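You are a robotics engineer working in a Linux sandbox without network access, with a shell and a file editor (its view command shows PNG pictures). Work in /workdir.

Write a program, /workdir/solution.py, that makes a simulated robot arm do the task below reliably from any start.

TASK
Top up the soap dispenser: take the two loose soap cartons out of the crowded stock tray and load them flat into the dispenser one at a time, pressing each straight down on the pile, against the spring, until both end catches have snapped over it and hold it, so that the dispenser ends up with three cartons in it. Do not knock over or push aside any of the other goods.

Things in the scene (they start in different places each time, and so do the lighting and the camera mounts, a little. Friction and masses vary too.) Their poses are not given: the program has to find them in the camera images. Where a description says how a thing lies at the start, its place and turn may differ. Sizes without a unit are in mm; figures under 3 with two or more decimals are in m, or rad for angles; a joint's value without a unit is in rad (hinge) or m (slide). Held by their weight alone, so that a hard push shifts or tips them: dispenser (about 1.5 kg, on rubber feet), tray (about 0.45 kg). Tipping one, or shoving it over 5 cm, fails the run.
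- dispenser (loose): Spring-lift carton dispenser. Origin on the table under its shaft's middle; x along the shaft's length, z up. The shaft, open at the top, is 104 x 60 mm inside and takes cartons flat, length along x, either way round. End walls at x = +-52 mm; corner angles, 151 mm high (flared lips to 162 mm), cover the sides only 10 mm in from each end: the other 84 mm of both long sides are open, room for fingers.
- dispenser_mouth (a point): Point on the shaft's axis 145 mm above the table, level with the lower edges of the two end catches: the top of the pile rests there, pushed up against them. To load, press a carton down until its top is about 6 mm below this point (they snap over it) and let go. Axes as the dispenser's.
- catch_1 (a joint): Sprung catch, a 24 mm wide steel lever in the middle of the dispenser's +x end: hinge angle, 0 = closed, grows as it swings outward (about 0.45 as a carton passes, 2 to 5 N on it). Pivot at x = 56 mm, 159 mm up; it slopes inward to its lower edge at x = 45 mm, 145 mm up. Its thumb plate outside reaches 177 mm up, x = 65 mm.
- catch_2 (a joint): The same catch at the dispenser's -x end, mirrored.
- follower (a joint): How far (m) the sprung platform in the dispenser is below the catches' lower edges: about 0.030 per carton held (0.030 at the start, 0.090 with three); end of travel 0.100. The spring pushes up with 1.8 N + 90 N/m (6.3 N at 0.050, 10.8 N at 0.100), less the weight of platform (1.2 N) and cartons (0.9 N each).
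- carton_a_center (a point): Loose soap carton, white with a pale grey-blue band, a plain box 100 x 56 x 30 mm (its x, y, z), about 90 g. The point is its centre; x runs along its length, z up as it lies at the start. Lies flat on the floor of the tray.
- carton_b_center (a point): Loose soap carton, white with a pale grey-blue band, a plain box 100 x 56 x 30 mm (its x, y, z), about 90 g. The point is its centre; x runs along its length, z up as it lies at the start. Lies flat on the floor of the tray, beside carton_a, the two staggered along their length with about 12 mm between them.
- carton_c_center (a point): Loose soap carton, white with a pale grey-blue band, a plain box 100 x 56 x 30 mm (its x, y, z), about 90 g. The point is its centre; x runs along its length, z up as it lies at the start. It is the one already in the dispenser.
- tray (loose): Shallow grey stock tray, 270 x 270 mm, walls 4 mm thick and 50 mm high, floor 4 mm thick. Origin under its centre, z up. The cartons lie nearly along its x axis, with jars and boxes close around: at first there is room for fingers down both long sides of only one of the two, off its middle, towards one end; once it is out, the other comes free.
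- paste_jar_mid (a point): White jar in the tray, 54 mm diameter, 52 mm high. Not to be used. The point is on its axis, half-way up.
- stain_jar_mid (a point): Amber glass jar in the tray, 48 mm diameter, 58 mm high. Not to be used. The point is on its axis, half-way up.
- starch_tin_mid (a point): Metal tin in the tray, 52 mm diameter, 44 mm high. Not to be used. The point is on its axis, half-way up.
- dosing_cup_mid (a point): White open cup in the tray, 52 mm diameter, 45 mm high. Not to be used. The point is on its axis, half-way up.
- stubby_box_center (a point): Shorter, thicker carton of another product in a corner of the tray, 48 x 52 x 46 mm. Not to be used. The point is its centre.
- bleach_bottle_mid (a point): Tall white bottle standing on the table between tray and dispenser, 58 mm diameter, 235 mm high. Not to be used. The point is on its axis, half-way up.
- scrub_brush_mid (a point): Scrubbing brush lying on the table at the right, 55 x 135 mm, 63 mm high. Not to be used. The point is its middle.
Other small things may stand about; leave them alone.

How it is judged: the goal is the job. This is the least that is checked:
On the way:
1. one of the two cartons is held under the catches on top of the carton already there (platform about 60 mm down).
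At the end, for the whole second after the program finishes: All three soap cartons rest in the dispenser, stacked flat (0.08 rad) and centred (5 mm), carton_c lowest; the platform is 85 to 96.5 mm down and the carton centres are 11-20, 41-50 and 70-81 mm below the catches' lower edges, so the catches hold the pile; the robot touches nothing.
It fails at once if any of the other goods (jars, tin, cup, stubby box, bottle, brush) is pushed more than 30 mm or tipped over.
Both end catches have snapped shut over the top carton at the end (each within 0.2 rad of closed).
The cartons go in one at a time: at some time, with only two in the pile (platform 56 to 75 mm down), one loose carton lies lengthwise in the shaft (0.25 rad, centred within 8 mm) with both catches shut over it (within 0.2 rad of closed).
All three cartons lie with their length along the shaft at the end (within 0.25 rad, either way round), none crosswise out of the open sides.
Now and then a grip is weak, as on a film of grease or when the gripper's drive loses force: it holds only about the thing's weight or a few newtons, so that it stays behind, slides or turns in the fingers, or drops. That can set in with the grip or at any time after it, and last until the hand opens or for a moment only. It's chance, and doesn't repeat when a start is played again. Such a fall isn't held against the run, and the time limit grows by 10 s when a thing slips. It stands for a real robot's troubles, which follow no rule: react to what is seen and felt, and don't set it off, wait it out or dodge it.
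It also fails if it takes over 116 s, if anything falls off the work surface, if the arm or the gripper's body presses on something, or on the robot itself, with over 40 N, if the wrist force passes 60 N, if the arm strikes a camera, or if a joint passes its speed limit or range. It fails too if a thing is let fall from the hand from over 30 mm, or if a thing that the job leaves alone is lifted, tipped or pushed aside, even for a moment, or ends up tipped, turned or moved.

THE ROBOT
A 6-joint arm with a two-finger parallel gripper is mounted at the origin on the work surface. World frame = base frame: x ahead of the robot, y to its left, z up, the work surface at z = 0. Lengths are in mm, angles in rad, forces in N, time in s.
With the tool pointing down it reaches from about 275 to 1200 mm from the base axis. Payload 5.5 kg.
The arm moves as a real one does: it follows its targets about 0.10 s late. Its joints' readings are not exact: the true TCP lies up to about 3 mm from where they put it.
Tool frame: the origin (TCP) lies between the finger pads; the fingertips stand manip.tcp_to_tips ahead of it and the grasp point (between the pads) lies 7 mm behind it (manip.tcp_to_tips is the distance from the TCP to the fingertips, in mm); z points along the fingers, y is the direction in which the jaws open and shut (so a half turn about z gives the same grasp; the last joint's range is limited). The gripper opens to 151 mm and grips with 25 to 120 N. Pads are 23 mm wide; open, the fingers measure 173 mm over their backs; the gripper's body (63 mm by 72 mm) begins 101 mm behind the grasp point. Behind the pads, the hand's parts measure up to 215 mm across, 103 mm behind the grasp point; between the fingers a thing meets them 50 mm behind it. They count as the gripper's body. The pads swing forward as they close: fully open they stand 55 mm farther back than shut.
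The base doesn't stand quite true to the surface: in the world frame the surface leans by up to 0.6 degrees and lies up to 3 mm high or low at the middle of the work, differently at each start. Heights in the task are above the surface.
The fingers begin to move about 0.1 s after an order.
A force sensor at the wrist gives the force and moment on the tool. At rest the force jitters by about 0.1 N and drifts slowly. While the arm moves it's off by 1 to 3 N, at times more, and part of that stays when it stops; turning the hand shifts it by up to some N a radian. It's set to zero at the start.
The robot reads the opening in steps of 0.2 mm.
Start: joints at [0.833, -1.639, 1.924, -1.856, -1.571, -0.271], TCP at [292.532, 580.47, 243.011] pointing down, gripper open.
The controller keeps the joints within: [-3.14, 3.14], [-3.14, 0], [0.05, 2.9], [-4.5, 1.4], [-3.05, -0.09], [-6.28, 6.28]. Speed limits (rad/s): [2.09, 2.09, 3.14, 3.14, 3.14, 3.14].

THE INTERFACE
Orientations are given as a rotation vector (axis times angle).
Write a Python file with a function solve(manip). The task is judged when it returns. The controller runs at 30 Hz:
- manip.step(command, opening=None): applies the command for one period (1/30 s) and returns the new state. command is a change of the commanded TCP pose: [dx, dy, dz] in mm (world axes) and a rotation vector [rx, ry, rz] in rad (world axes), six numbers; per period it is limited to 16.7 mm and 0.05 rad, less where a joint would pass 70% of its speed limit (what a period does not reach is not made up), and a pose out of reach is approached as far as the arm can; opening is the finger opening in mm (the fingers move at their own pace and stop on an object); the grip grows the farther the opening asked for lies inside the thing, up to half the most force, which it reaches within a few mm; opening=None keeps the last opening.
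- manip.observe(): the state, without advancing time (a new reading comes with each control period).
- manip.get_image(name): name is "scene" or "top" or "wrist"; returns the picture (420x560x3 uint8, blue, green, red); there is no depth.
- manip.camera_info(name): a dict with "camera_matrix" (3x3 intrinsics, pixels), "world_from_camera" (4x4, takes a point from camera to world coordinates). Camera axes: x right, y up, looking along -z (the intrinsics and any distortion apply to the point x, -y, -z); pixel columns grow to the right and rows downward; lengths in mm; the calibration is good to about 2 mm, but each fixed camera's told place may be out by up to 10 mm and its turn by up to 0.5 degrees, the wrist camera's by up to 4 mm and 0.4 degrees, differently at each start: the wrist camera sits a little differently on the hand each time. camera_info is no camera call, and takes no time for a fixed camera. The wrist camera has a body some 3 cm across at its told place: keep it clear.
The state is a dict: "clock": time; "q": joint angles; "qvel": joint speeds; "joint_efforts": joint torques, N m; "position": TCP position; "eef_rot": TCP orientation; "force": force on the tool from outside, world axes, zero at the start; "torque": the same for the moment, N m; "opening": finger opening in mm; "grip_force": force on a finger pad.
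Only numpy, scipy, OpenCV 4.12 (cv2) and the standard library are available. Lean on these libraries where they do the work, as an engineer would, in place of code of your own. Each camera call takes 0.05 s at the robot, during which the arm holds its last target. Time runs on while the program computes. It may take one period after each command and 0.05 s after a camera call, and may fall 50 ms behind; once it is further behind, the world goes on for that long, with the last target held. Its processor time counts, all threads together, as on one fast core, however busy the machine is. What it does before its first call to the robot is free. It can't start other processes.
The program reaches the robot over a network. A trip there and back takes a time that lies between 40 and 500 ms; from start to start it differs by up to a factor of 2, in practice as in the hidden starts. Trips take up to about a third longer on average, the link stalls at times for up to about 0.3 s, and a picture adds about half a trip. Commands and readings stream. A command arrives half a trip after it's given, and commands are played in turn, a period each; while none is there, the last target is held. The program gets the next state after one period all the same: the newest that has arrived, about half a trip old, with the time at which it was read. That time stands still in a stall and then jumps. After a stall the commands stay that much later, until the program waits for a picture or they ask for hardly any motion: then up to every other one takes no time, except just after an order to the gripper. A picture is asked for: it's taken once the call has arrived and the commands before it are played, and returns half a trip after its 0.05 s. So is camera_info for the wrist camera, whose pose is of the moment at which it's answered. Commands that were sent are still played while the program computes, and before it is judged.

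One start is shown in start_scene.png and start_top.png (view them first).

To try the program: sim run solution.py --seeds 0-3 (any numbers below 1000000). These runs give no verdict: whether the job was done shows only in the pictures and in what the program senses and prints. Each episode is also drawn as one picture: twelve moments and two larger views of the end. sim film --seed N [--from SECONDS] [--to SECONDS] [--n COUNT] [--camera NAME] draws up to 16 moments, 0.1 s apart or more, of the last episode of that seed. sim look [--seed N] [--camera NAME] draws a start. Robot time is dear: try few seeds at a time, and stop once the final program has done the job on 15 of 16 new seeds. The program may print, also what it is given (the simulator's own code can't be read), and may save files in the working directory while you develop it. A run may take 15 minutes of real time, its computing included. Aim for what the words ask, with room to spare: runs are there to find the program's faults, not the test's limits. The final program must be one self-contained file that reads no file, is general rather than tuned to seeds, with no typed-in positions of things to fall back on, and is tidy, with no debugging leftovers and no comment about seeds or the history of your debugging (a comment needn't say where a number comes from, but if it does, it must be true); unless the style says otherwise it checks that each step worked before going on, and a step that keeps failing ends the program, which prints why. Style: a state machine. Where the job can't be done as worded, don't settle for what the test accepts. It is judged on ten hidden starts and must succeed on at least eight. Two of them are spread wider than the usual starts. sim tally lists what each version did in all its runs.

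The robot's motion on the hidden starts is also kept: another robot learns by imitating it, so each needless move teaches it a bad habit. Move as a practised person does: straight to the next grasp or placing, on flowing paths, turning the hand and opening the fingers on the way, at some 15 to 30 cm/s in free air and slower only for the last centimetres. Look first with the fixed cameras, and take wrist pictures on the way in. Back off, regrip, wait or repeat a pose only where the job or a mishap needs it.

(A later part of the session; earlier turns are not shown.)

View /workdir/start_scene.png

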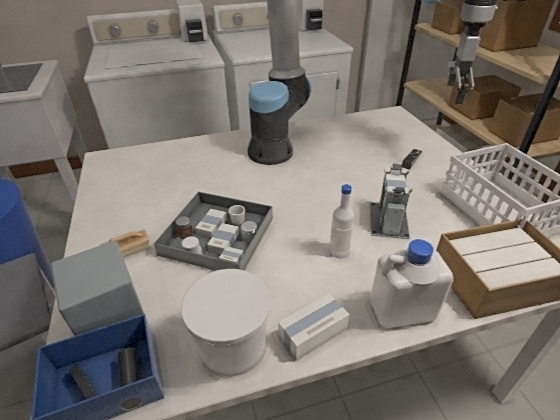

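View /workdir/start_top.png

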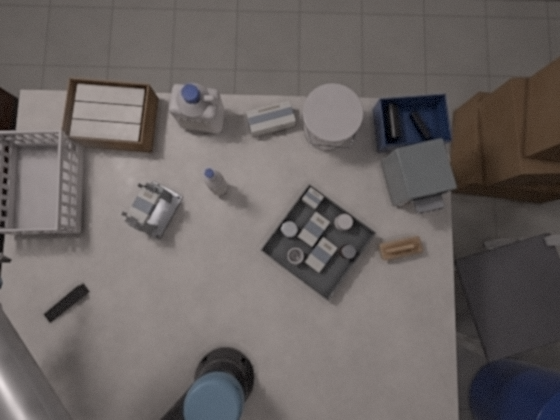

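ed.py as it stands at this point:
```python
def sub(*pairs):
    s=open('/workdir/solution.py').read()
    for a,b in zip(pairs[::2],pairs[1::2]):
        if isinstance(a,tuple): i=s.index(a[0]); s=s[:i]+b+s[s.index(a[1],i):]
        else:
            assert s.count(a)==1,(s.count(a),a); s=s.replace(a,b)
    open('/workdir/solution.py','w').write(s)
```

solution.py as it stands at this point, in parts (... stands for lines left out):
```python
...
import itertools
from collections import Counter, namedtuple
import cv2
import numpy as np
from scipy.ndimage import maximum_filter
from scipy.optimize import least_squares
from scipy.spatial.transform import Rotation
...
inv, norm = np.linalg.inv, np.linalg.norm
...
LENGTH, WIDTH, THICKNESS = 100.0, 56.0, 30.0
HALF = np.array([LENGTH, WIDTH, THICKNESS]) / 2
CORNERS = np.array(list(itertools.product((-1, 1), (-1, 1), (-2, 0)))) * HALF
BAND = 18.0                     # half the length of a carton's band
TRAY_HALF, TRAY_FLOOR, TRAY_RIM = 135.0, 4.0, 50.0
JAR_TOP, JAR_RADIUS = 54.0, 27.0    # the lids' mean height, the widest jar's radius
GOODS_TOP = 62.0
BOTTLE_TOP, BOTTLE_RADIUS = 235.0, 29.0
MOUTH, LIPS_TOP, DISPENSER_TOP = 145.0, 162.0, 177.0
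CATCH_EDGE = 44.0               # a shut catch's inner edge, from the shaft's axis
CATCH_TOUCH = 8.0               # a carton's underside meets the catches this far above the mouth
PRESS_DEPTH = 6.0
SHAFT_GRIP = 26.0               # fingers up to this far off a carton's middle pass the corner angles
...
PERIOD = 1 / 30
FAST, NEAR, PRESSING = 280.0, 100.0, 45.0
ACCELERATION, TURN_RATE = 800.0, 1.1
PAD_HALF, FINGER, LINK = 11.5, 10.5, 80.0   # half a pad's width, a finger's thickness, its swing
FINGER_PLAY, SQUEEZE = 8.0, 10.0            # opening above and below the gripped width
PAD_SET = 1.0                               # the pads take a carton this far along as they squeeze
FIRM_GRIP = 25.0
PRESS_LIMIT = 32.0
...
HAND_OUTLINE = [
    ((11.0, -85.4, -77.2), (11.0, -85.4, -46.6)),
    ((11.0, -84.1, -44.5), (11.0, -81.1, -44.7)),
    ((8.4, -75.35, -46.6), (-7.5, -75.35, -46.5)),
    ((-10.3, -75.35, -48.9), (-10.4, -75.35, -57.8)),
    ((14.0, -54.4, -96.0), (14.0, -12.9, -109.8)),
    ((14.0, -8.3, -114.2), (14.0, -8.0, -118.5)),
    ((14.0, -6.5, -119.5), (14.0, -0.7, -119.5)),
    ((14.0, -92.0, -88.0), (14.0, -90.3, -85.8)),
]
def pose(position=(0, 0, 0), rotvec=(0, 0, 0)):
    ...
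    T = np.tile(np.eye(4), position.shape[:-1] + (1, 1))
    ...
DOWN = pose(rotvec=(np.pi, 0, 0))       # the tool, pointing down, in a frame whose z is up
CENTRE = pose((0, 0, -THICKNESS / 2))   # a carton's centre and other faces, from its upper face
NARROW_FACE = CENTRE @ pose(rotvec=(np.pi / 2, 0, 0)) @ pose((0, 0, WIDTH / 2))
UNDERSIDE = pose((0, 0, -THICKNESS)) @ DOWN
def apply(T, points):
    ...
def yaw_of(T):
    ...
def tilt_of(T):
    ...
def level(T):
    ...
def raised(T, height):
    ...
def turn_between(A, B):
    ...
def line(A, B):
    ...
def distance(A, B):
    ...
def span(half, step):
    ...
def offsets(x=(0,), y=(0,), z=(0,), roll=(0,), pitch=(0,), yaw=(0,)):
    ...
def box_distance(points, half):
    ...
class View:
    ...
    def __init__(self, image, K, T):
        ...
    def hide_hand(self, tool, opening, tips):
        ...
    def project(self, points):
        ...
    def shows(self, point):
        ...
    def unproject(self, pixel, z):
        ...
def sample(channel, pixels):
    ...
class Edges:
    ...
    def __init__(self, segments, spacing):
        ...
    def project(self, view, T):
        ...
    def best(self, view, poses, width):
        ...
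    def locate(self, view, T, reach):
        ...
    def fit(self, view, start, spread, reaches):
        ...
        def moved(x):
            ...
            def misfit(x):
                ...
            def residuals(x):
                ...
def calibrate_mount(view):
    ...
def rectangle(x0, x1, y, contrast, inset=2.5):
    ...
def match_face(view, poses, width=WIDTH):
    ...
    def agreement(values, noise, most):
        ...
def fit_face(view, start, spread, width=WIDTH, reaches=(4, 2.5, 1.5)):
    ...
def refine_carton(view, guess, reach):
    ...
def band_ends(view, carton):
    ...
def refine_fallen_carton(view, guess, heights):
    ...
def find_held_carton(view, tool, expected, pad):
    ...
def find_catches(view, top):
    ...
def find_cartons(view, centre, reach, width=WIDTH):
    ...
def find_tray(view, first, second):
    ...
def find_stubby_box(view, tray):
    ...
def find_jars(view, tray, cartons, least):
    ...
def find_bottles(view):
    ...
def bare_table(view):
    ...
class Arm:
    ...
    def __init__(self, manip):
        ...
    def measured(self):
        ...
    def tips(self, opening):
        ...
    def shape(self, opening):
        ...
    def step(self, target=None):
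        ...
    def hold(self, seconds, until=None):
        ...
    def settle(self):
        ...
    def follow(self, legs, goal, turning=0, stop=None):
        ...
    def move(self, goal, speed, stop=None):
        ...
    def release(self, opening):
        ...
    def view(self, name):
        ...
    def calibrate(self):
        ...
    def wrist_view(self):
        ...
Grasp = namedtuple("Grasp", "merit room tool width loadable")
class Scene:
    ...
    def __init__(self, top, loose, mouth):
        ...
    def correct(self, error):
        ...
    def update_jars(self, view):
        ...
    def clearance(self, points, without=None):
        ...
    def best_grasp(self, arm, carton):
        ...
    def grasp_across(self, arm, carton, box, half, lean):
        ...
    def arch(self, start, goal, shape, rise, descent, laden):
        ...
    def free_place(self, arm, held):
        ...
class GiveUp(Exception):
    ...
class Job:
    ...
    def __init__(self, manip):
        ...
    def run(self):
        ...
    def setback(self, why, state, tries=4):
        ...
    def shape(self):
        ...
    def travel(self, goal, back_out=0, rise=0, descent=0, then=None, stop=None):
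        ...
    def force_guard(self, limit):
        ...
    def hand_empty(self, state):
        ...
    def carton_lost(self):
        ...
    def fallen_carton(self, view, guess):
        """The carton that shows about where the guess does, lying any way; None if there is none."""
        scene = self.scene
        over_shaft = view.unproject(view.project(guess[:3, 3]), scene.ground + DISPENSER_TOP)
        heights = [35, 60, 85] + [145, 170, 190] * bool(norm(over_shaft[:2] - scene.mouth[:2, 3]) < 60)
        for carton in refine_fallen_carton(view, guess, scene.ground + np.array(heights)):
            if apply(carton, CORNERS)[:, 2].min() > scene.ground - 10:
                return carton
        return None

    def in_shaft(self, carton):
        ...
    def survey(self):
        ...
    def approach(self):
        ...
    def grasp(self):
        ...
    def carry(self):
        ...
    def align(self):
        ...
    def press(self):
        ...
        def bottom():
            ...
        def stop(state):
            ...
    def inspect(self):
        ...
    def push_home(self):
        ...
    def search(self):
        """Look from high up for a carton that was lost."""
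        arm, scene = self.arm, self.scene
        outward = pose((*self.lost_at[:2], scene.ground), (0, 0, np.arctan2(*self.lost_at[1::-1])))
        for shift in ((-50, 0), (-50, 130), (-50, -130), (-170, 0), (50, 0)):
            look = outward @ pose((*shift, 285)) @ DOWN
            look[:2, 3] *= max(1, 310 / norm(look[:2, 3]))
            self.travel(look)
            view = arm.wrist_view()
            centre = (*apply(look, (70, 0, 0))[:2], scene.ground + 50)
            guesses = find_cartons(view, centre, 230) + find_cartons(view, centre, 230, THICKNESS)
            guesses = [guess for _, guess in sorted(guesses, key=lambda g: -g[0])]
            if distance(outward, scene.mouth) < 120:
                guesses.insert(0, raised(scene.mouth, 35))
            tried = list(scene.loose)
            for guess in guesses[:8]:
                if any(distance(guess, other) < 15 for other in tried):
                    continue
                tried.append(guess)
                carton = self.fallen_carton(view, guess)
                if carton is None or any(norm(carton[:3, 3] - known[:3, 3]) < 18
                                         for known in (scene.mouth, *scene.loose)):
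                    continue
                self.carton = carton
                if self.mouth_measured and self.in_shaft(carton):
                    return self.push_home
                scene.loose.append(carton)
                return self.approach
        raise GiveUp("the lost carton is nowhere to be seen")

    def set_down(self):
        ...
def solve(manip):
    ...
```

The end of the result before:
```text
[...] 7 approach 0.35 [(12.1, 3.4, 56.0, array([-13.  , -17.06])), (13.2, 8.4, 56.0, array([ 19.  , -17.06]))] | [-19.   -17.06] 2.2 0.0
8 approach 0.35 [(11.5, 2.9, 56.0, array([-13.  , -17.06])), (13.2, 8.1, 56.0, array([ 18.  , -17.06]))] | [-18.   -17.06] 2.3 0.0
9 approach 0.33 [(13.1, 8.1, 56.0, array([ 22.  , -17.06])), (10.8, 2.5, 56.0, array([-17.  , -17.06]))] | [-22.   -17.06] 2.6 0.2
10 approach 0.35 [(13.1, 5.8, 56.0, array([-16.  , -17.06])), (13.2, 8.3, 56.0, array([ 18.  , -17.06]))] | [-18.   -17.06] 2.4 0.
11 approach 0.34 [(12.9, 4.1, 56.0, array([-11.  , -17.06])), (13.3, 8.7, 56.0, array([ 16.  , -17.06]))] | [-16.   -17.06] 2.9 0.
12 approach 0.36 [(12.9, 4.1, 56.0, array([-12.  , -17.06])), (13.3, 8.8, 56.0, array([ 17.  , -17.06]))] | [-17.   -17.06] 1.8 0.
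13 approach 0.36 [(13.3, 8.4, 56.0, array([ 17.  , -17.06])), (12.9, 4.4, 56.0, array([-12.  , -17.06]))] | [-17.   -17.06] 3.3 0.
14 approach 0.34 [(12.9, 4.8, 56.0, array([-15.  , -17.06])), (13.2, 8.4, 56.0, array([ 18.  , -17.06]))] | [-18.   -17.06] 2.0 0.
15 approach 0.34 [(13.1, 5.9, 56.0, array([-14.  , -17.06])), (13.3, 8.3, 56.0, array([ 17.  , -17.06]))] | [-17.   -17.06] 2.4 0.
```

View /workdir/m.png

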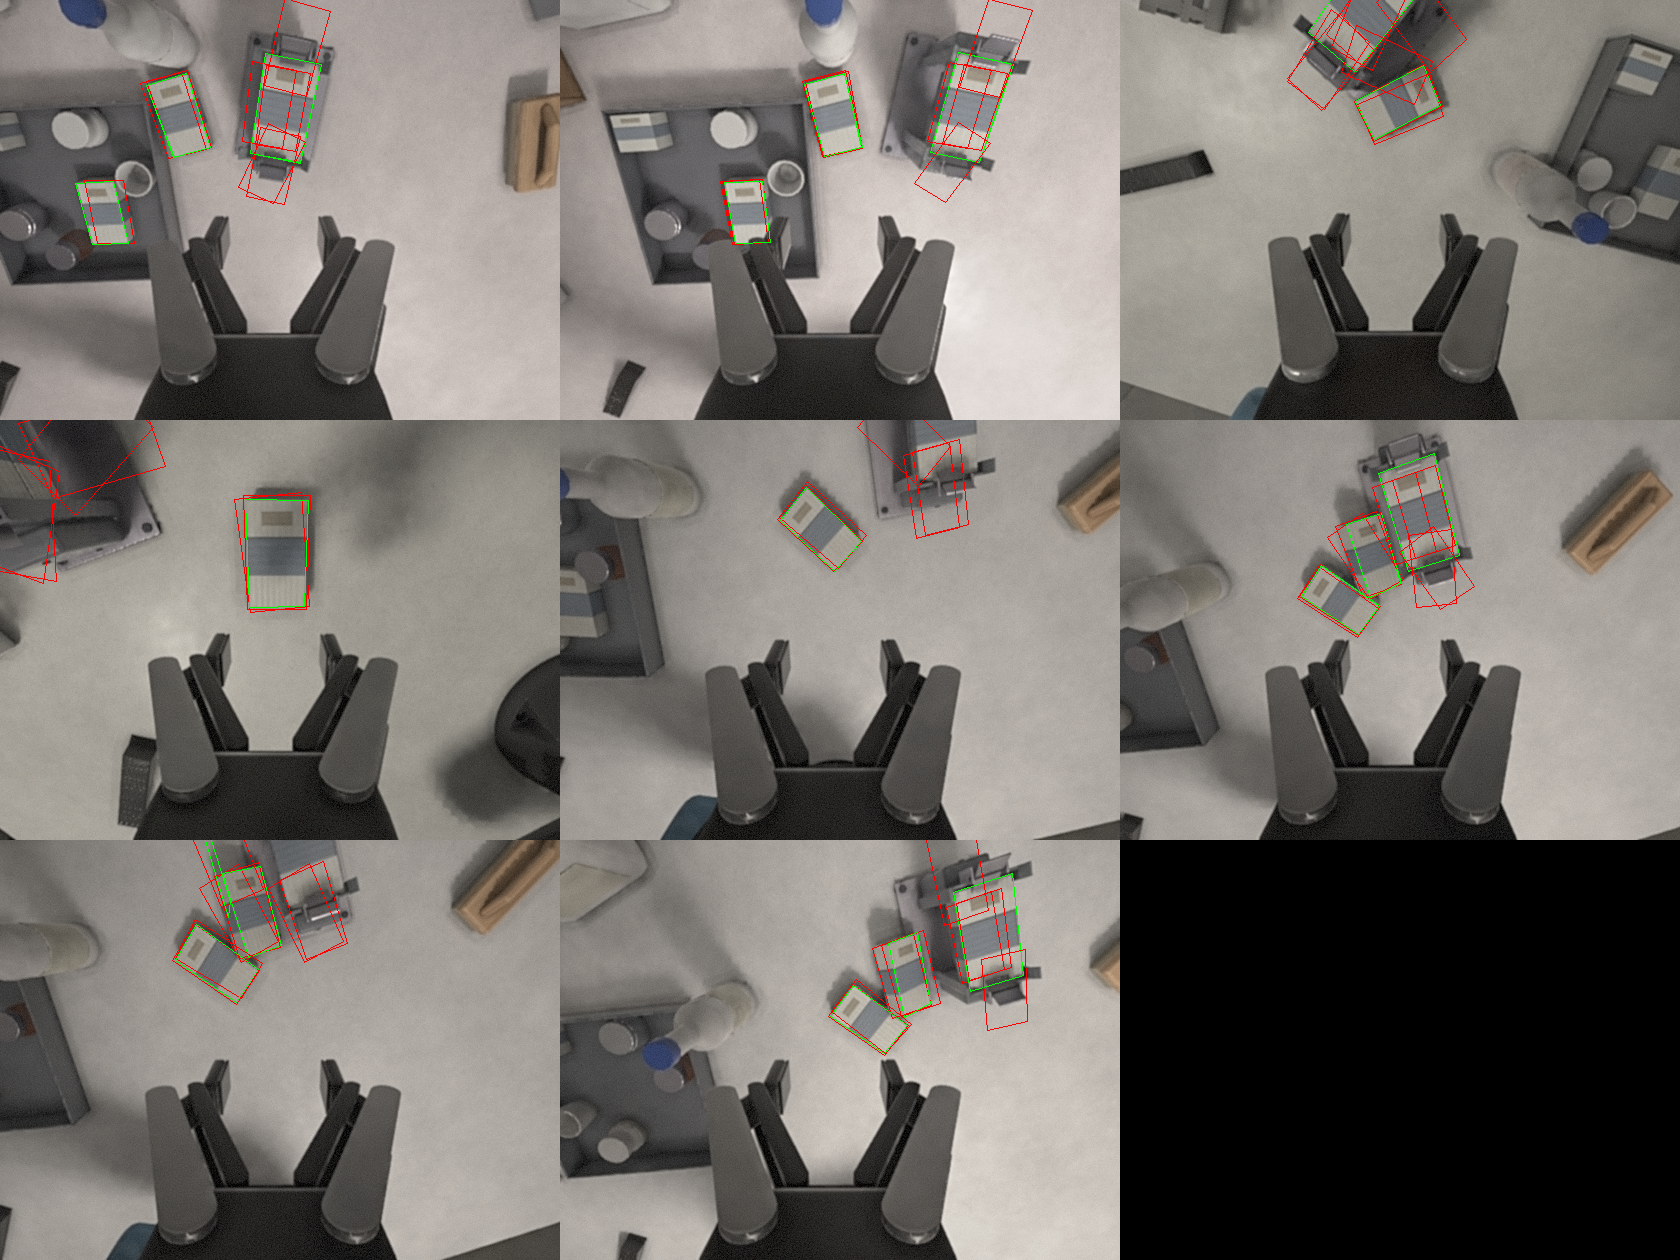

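```bash
cd /workdir; python3 - <<'E'
from ed import sub
sub('''> scene.ground - 10:
                return carton
''','''> scene.ground - 10:
                carton = carton if carton[2, 2] > 0 else carton @ UNDERSIDE
                return level(carton) if tilt_of(carton) < 0.1 else carton
''',
"[guess for _, guess in sorted(guesses, key=lambda g: -g[0])]","[guess for score, guess in sorted(guesses, key=lambda g: -g[0]) if score > 0.75]")
E
echo "((15,100),(7,14),(56.08,56.25))" > fault.txt; sim run dev.py --seeds 8-13 | grep -v -e find_catches -e ' s  carry' -e ' s  grasp' -e drawn -e survey -e printed
```

```text
seed 8: ran (72.58 s, 8.25 s of it while the program computed)
  peaks (forces smoothed over 0.04 s; joint_speed as a share of its limit): {'wrist_N': 16.45, 'joint_speed': 0.54}
      0.0 s  approach
                . refine_carton (([511.1, 189.5,  36.2]), ([  0. ,   0. , -18.5]))
                . refine_carton (([440.7, 142.2,  36.9]), ([  0. ,   0. , -18.2]))
                . grasp ((([-18. ,   0. , -16.1]), ([180.,   0.,  -0.])), 8.3, 56.0)
          ## FAULT 9 56.15 [ 350.5 -135.4  239.9]
      9.2 s  align
                . refine_carton (([ 438.2, -230.5,  145. ]), ([ 0. ,  0. , 20.4]))
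             the carton dropped
      9.9 s  search
                . fallen_carton (([ 438. , -229. ,  148.7]), ([-7.8,  1.2, 19.6]))
                . fallen_carton None
                . fallen_carton (([ 414.6, -123.1,   35.7]), ([ -5.4,  -4.1, -31.4]))
     11.6 s  approach
                . fallen_carton (([ 414.6, -123.6,   33.8]), ([  0. ,   0. , -31.7]))
                . grasp ((([42.1,  0. , -4.1]), ([180. , -17.2,   0. ])), 5.8, 56.0)
     20.1 s  set_down
     27.9 s  search
                . fallen_carton (([ 242.4, -293.3,   29.7]), ([  0. ,   0. , -50.3]))
     29.8 s  approach
                . refine_carton (([ 242.3, -293.6,   29.2]), ([  0. ,   0. , -50.2]))
                . grasp ((([  2. ,  -0. , -13.1]), ([180.,   0.,   0.])), 7.6, 56.0)
             the carton stayed behind
     35.1 s  approach
                . refine_carton (([ 238.7, -281.5,   31.1]), ([  0. ,   0. , -53.3]))
                . grasp ((([  2. ,   0. , -16.1]), ([-180.,    0.,    0.])), 6.5, 56.0)
             the carton stayed behind
     39.4 s  approach
                . refine_carton (([ 238.9, -281.3,   30.6]), ([  0. ,   0. , -52.8]))
                . grasp ((([  2. ,  -0. , -16.1]), ([180.,   0.,  -0.])), 6.0, 56.0)
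          ## FAULT 10 56.22 [ 325.8 -227.3  236.9]
     44.5 s  align
             the carton dropped
     45.2 s  search
                . fallen_carton (([ 437.7, -228.9,  145.5]), ([ 0. ,  0. , 20.1]))
                . fallen_carton (([243.9, -62.7,  32.8]), ([  0. ,   0. , -72.5]))
     46.9 s  approach
                . refine_carton (([243.3, -62.9,  32.6]), ([  0. ,   0. , -72.1]))
                . grasp ((([  2. ,  -0. , -16.1]), ([180.,   0.,   0.])), 8.0, 56.0)
     54.7 s  align
                . find_held_carton (([  2. ,  -0. , -16.1]), ([180.,   0.,   0.]))
     55.4 s  press
     57.5 s  inspect
                . refine_carton (([ 438.7, -230.6,  147.8]), ([ 0. ,  0. , 20.4]))
     59.1 s  approach
                . refine_carton (([440.8, 142. ,  35.3]), ([  0. ,   0. , -18.2]))
                . grasp ((([  2. ,   0. , -16.1]), ([-180.,    0.,    0.])), 9.7, 56.0)
     66.5 s  align
                . find_held_carton (([  1.9,  -0. , -16.2]), ([179.9,  -0.1,   0.2]))
     67.2 s  press
     69.5 s  inspect
                . refine_carton (([ 439.3, -230.5,  146.7]), ([ 0. ,  0. , 20.3]))
    Both cartons are loaded and held by the catches.
    log /workdir/d/r1886620.pkl
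seed 9: ran (61.22 s, 9.72 s of it while the program computed)
  peaks (forces smoothed over 0.04 s; joint_speed as a share of its limit): {'wrist_N': 21.24, 'joint_speed': 0.43}
      0.0 s  approach
                . refine_carton (([ 551. , -174.2,   35.6]), ([ 0. ,  0. , 19.9]))
                . refine_carton (([ 528.1, -254.3,   35.2]), ([ 0. ,  0. , 18.3]))
                . grasp ((([-22. ,  -0. , -16.1]), ([180.,   0.,   0.])), 8.6, 56.0)
          ## FAULT 13 56.2 [455.9 225.1 248.2]
     10.4 s  align
                . refine_carton (([460. , 319.4, 145.5]), ([ 0. ,  0. , 18.8]))
                . find_held_carton (([-23.3,  -0.1,  -2.4]), ([179.8,   3.9,   0.2]))
     10.9 s  press
             the carton dropped
     11.8 s  search
                . fallen_carton (([459.7, 319.5, 146.4]), ([ 0. ,  0. , 18.9]))
                . fallen_carton None
                . fallen_carton (([508.2, 363.6,  30.6]), ([-89.9,  12.2,  19.2]))
     13.1 s  approach
                . fallen_carton None
             the carton is not where it was expected
     17.4 s  search
                . fallen_carton (([459.5, 319.2, 145.3]), ([ 0. ,  0. , 18.7]))
                . fallen_carton (([459.3, 319.1, 144.7]), ([ 0. ,  0. , 18.8]))
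                . fallen_carton (([464.2, 232.2,  48. ]), ([-3.7, -6.7, 26.1]))
     19.4 s  approach
                . fallen_carton (([460.9, 223.2,  29. ]), ([ 0. ,  0. , 24.2]))
                . grasp ((([  2. ,  -0. , -28.6]), ([-180.,    0.,   90.])), 6.9, 100.0)
     26.7 s  set_down
     32.6 s  search
                . fallen_carton (([399.3, 132.8,  27.5]), ([ 0. ,  0. , 14.2]))
     35.0 s  approach
                . refine_carton (([399.9, 132.1,  30.6]), ([ 0. ,  0. , 14.3]))
                . grasp ((([  2. ,   0. , -16.1]), ([-180.,    0.,    0.])), 6.6, 56.0)
     40.5 s  align
                . find_held_carton (([  2. ,   0. , -16.1]), ([-180.,    0.,    0.]))
     41.0 s  press
          ## FAULT 13 56.1 [458.1 318.8 177.6]
     42.7 s  inspect
                . refine_carton (([459.5, 319.8, 184.4]), ([ 0.,  0., 19.]))
             the catches do not hold the carton
     43.9 s  push_home
     45.9 s  inspect
                . refine_carton (([459.8, 319.6, 144.3]), ([ 0. ,  0. , 18.9]))
     47.3 s  approach
                . refine_carton (([ 528.5, -254.3,   35.9]), ([ 0. ,  0. , 18.6]))
                . grasp ((([  2. ,   0. , -16.1]), ([180.,   0.,   0.])), 10.9, 56.0)
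     55.6 s  align
                . find_held_carton (([  2. ,   0. , -16.1]), ([180.,   0.,   0.]))
     56.2 s  press
     58.4 s  inspect
                . refine_carton (([458.4, 319.5, 144.1]), ([ 0. ,  0. , 18.9]))
    Both cartons are loaded and held by the catches.
    log /workdir/d/r1882575.pkl
seed 10: ran (61.22 s, 6.69 s of it while the program computed)
  peaks (forces smoothed over 0.04 s; joint_speed as a share of its limit): {'wrist_N': 18.81, 'joint_speed': 0.61}
      0.0 s  approach
                . refine_carton (([571.6, 193.2,  39.4]), ([ 0. ,  0. , -0.9]))
                . refine_carton (([518.8, 124.2,  37. ]), ([0. , 0. , 1.1]))
                . grasp ((([-17. ,   0. , -16.1]), ([-180.,    0.,    0.])), 8.0, 56.0)
          ## FAULT 12 56.22 [601.  118.8 219.3]
             the carton dropped
      9.0 s  search
                . fallen_carton (([584.1, 102.3,  57.2]), ([ 71.2,  26.2, -39.4]))
     10.5 s  approach
                . fallen_carton (([584.5, 100.6,  55.4]), ([ 70.9,  25.8, -39.2]))
                . refine_carton (([519.6, 124.6,  39.4]), ([0. , 0. , 0.6]))
                . grasp ((([27. , 15. , 15.6]), ([-90.,   0.,   0.])), 7.9, 30.0)
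     16.1 s  set_down
     25.7 s  search
                . fallen_carton (([ 340.2, -160.9,   31. ]), ([  0. ,   0. , -23.6]))
     27.9 s  approach
                . refine_carton (([ 340.9, -162.1,   34.1]), ([  0. ,   0. , -23.5]))
                . grasp ((([  2. ,   0. , -16.1]), ([180.,   0.,  -0.])), 6.3, 56.0)
          ## FAULT 12 56.24 [ 345.1 -161.5  135.6]
     33.7 s  align
                . refine_carton (([ 515. , -267.3,  148. ]), ([  0. ,   0. , -24.4]))
             the carton dropped
     34.5 s  search
                . fallen_carton (([ 514.5, -267. ,  147.9]), ([  0. ,   0. , -24.4]))
                . fallen_carton (([ 364.2, -184.2,   41. ]), ([  0. ,   0. , -20.4]))
     35.8 s  approach
                . refine_carton (([ 361.8, -186.3,   34.2]), ([  0. ,   0. , -18.9]))
                . grasp ((([  2. ,   0. , -16.1]), ([180.,   0.,  -0.])), 6.5, 56.0)
     42.9 s  align
                . find_held_carton (([  2. ,   0. , -16.1]), ([180.,   0.,  -0.]))
     43.7 s  press
     45.9 s  inspect
                . refine_carton (([ 515.1, -266.8,  147.4]), ([  0. ,   0. , -24.3]))
     47.4 s  approach
                . refine_carton (([519.2, 124.6,  37.9]), ([0. , 0. , 0.5]))
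                . grasp ((([  2. ,   0. , -16.1]), ([-180.,    0.,    0.])), 9.1, 56.0)
     55.2 s  align
                . find_held_carton (([  2. ,   0. , -16.1]), ([-180.,    0.,    0.]))
     55.9 s  press
     58.1 s  inspect
                . refine_carton (([ 515.5, -266.2,  149.2]), ([  0. ,   0. , -24.3]))
    Both cartons are loaded and held by the catches.
    log /workdir/d/r1882604.pkl
seed 11: ran (41.93 s, 3.53 s of it while the program computed)
  peaks (forces smoothed over 0.04 s; joint_speed as a share of its limit): {'wrist_N': 15.75, 'joint_speed': 0.39}
      0.0 s  approach
                . refine_carton (([417.8, 324.7,  32.1]), ([ 0. ,  0. , 10.4]))
                . refine_carton (([376. , 247.9,  31.1]), ([ 0. ,  0. , 10.2]))
                . grasp ((([-15. ,  -0. , -16.1]), ([-180.,    0.,    0.])), 8.4, 56.0)
          ## FAULT 9 56.1 [428.3 125.1 167.1]
             the carton dropped
      8.0 s  search
                . fallen_carton (([417.3,  58.8,  31.1]), ([ 0. ,  0. , -8.2]))
      9.4 s  approach
                . refine_carton (([417.3,  58.8,  26.1]), ([ 0. ,  0. , -8.5]))
                . grasp ((([  2. ,   0. , -16.1]), ([-180.,    0.,    0.])), 5.6, 56.0)
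          ## FAULT 10 56.24 [ 418.4 -144.9  202.4]
     15.5 s  align
                . refine_carton (([ 403.1, -359.4,  144.1]), ([  0. ,   0. , -31.7]))
             the carton dropped
     16.2 s  search
                . fallen_carton (([ 403.1, -359.3,  143.6]), ([  0. ,   0. , -31.6]))
                . fallen_carton (([ 438.4, -203.7,   30.8]), ([  0.,   0., -33.]))
     17.3 s  approach
                . refine_carton (([ 438.7, -204. ,   28. ]), ([  0. ,   0. , -33.1]))
                . grasp ((([  2. ,  -0. , -16.1]), ([-180.,    0.,    0.])), 7.5, 56.0)
     23.9 s  align
                . find_held_carton (([  2. ,  -0. , -16.1]), ([-180.,    0.,    0.]))
     24.5 s  press
     26.6 s  inspect
                . refine_carton (([ 403.2, -359. ,  144.4]), ([  0. ,   0. , -31.7]))
     28.1 s  approach
                . refine_carton (([376.6, 248.3,  32.5]), ([ 0. ,  0. , 10.2]))
                . grasp ((([  2. ,  -0. , -16.1]), ([-180.,    0.,    0.])), 10.8, 56.0)
     36.2 s  align
                . find_held_carton (([  2. ,  -0. , -16.1]), ([-180.,    0.,    0.]))
     36.8 s  press
     39.0 s  inspect
                . refine_carton (([ 402.7, -358.4,  144.5]), ([  0. ,   0. , -31.6]))
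    Both cartons are loaded and held by the catches.
    log /workdir/d/r1880041.pkl
seed 12: ran (71.69 s, 7.87 s of it while the program computed)
  peaks (forces smoothed over 0.04 s; joint_speed as a share of its limit): {'wrist_N': 22.15, 'joint_speed': 0.47}
      0.0 s  approach
                . refine_carton (([484.6, -90.9,  37.5]), ([0., 0., 4.]))
                . refine_carton (([ 436.5, -162.3,   37.6]), ([0. , 0. , 5.7]))
                . grasp ((([-16. ,   0. , -16.1]), ([-180.,    0.,    0.])), 8.2, 56.0)
          ## FAULT 12 56.13 [485.  -64.1 129.5]
             the carton stayed behind
      8.0 s  approach
                . refine_carton (([484.6, -89.9,  37.7]), ([0. , 0. , 4.6]))
                . refine_carton (([ 436.9, -162.4,   37.7]), ([0. , 0. , 5.7]))
                . grasp ((([-16. ,   0. , -16.1]), ([-180.,    0.,    0.])), 8.4, 56.0)
          ## FAULT 12 56.13 [484.9 -62.9 129.9]
             the carton dropped
     12.8 s  search
                . fallen_carton (([482.3, -65.8, 158.8]), ([ 59.6,  35. , -10.3]))
     14.4 s  approach
                . fallen_carton None
             the carton is not where it was expected
     16.9 s  search
                . fallen_carton (([ 526.3, -101.8,   49.1]), ([ 84.9, -16.5,   1.6]))
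     18.7 s  approach
                . fallen_carton (([519. , -99.4,  56.6]), ([-18.6,  -1.1,   1.5]))
                . refine_carton (([ 437.3, -162.2,   36.9]), ([0. , 0. , 5.4]))
             the grip did not take
                . grasp (None, 8.2, 56.0)
     26.2 s  approach
                . fallen_carton (([ 522.5, -107.7,   39.5]), ([89.9, -4.1,  1.8]))
                . refine_carton (([ 437.2, -163.2,   35.9]), ([0. , 0. , 5.2]))
                . grasp ((([ 2. , 15. , 15.6]), ([-90.,   0.,   0.])), 10.7, 30.0)
     30.0 s  set_down
     35.6 s  search
                . fallen_carton (([ 489.7, -374.2,   34.6]), ([  0. ,   0. , -33.3]))
     37.6 s  approach
                . refine_carton (([ 490.2, -375.4,   33.2]), ([  0.,   0., -33.]))
                . grasp ((([  2. ,   0. , -16.1]), ([180.,   0.,   0.])), 7.4, 56.0)
     44.5 s  align
          ## FAULT 8 56.14 [356.  148.3 248.5]
                . refine_carton (([421.6, 213.1, 145.1]), ([  0. ,   0. , -21.7]))
                . find_held_carton (([  2. ,   0. , -16.1]), ([180.,   0.,   0.]))
     45.1 s  press
             the carton dropped
     45.8 s  search
                . fallen_carton (([420.7, 212.1, 145.3]), ([  0. ,   0. , -21.6]))
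                . fallen_carton (([316.8, 106.5,  31.1]), ([  0. ,   0. , -49.5]))
     47.7 s  approach
                . refine_carton (([318. , 106.8,  29.2]), ([  0. ,   0. , -49.9]))
                . grasp ((([  2. ,   0. , -13.1]), ([180.,   0.,   0.])), 6.4, 56.0)
     54.6 s  align
                . find_held_carton (([  2. ,   0. , -13.1]), ([180.,   0.,   0.]))
     55.3 s  press
     57.4 s  inspect
                . refine_carton (([421.5, 213.1, 145.4]), ([  0. ,   0. , -22.1]))
     58.9 s  approach
                . refine_carton (([ 438.4, -163.6,   36.6]), ([0. , 0. , 5.3]))
                . grasp ((([  2. ,   0. , -16.1]), ([-180.,    0.,    0.])), 9.8, 56.0)
     65.8 s  align
                . find_held_carton (([  2. ,   0. , -16.1]), ([-180.,    0.,    0.]))
     66.5 s  press
     68.7 s  inspect
                . refine_carton (([420.3, 213.7, 144.3]), ([  0. ,   0. , -22.1]))
    Both cartons are loaded and held by the catches.
    log /workdir/d/r1888132.pkl
seed 13: ran (46.7 s, 3.24 s of it while the program computed)
  peaks (forces smoothed over 0.04 s; joint_speed as a share of its limit): {'wrist_N': 14.23, 'joint_speed': 0.45}
      0.0 s  approach
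                . refine_carton (([ 556.7, -334.8,   36.4]), ([  0. ,   0. , -42.5]))
                . refine_carton (([ 471.4, -349.9,   35.5]), ([  0. ,   0. , -40.5]))
                . grasp ((([-16. ,   0. , -16.1]), ([-180.,    0.,    0.])), 8.0, 56.0)
          ## FAULT 13 56.12 [ 567.7 -344.9   86.7]
             the carton dropped
      9.7 s  search
                . fallen_carton (([ 546. , -320.4,   39.9]), ([  0. ,   0. , -37.7]))
     11.2 s  approach
                . refine_carton (([ 546.6, -321.9,   36.4]), ([  0. ,   0. , -37.7]))
                . refine_carton (([ 471.9, -350.2,   35.8]), ([  0. ,   0. , -40.6]))
                . grasp ((([-26. ,  -0. , -16.1]), ([180.,   0.,  -0.])), 4.9, 56.0)
          ## FAULT 10 56.19 [423.5 -29.3 192.4]
             the carton dropped
     18.8 s  search
                . fallen_carton (([405.8,  66. ,  31.4]), ([0. , 0. , 6.2]))
     20.5 s  approach
                . refine_carton (([406.7,  65.8,  30.3]), ([0. , 0. , 5.9]))
                . grasp ((([  2. ,   0. , -13.1]), ([-180.,    0.,    0.])), 8.6, 56.0)
     26.6 s  align
                . refine_carton (([574.6, 343.7, 148.9]), ([  0. ,   0. , -16.7]))
                . find_held_carton (([  2.2,   0.1, -16.8]), ([-179.8,   -1.2,   -0.1]))
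     27.3 s  press
     29.9 s  inspect
                . refine_carton (([574.3, 343.7, 146.6]), ([  0. ,   0. , -16.6]))
     31.5 s  approach
                . refine_carton (([ 472.6, -350.3,   36.7]), ([  0. ,   0. , -40.6]))
                . grasp ((([  2. ,   0. , -16.1]), ([-180.,    0.,    0.])), 10.1, 56.0)
     40.8 s  align
                . find_held_carton (([  2. ,   0. , -16.1]), ([-180.,    0.,    0.]))
     41.6 s  press
     43.7 s  inspect
                . refine_carton (([574.1, 344. , 147.9]), ([  0. ,   0. , -16.5]))
    Both cartons are loaded and held by the catches.
    log /workdir/d/r1887501.pkl
6 run
```

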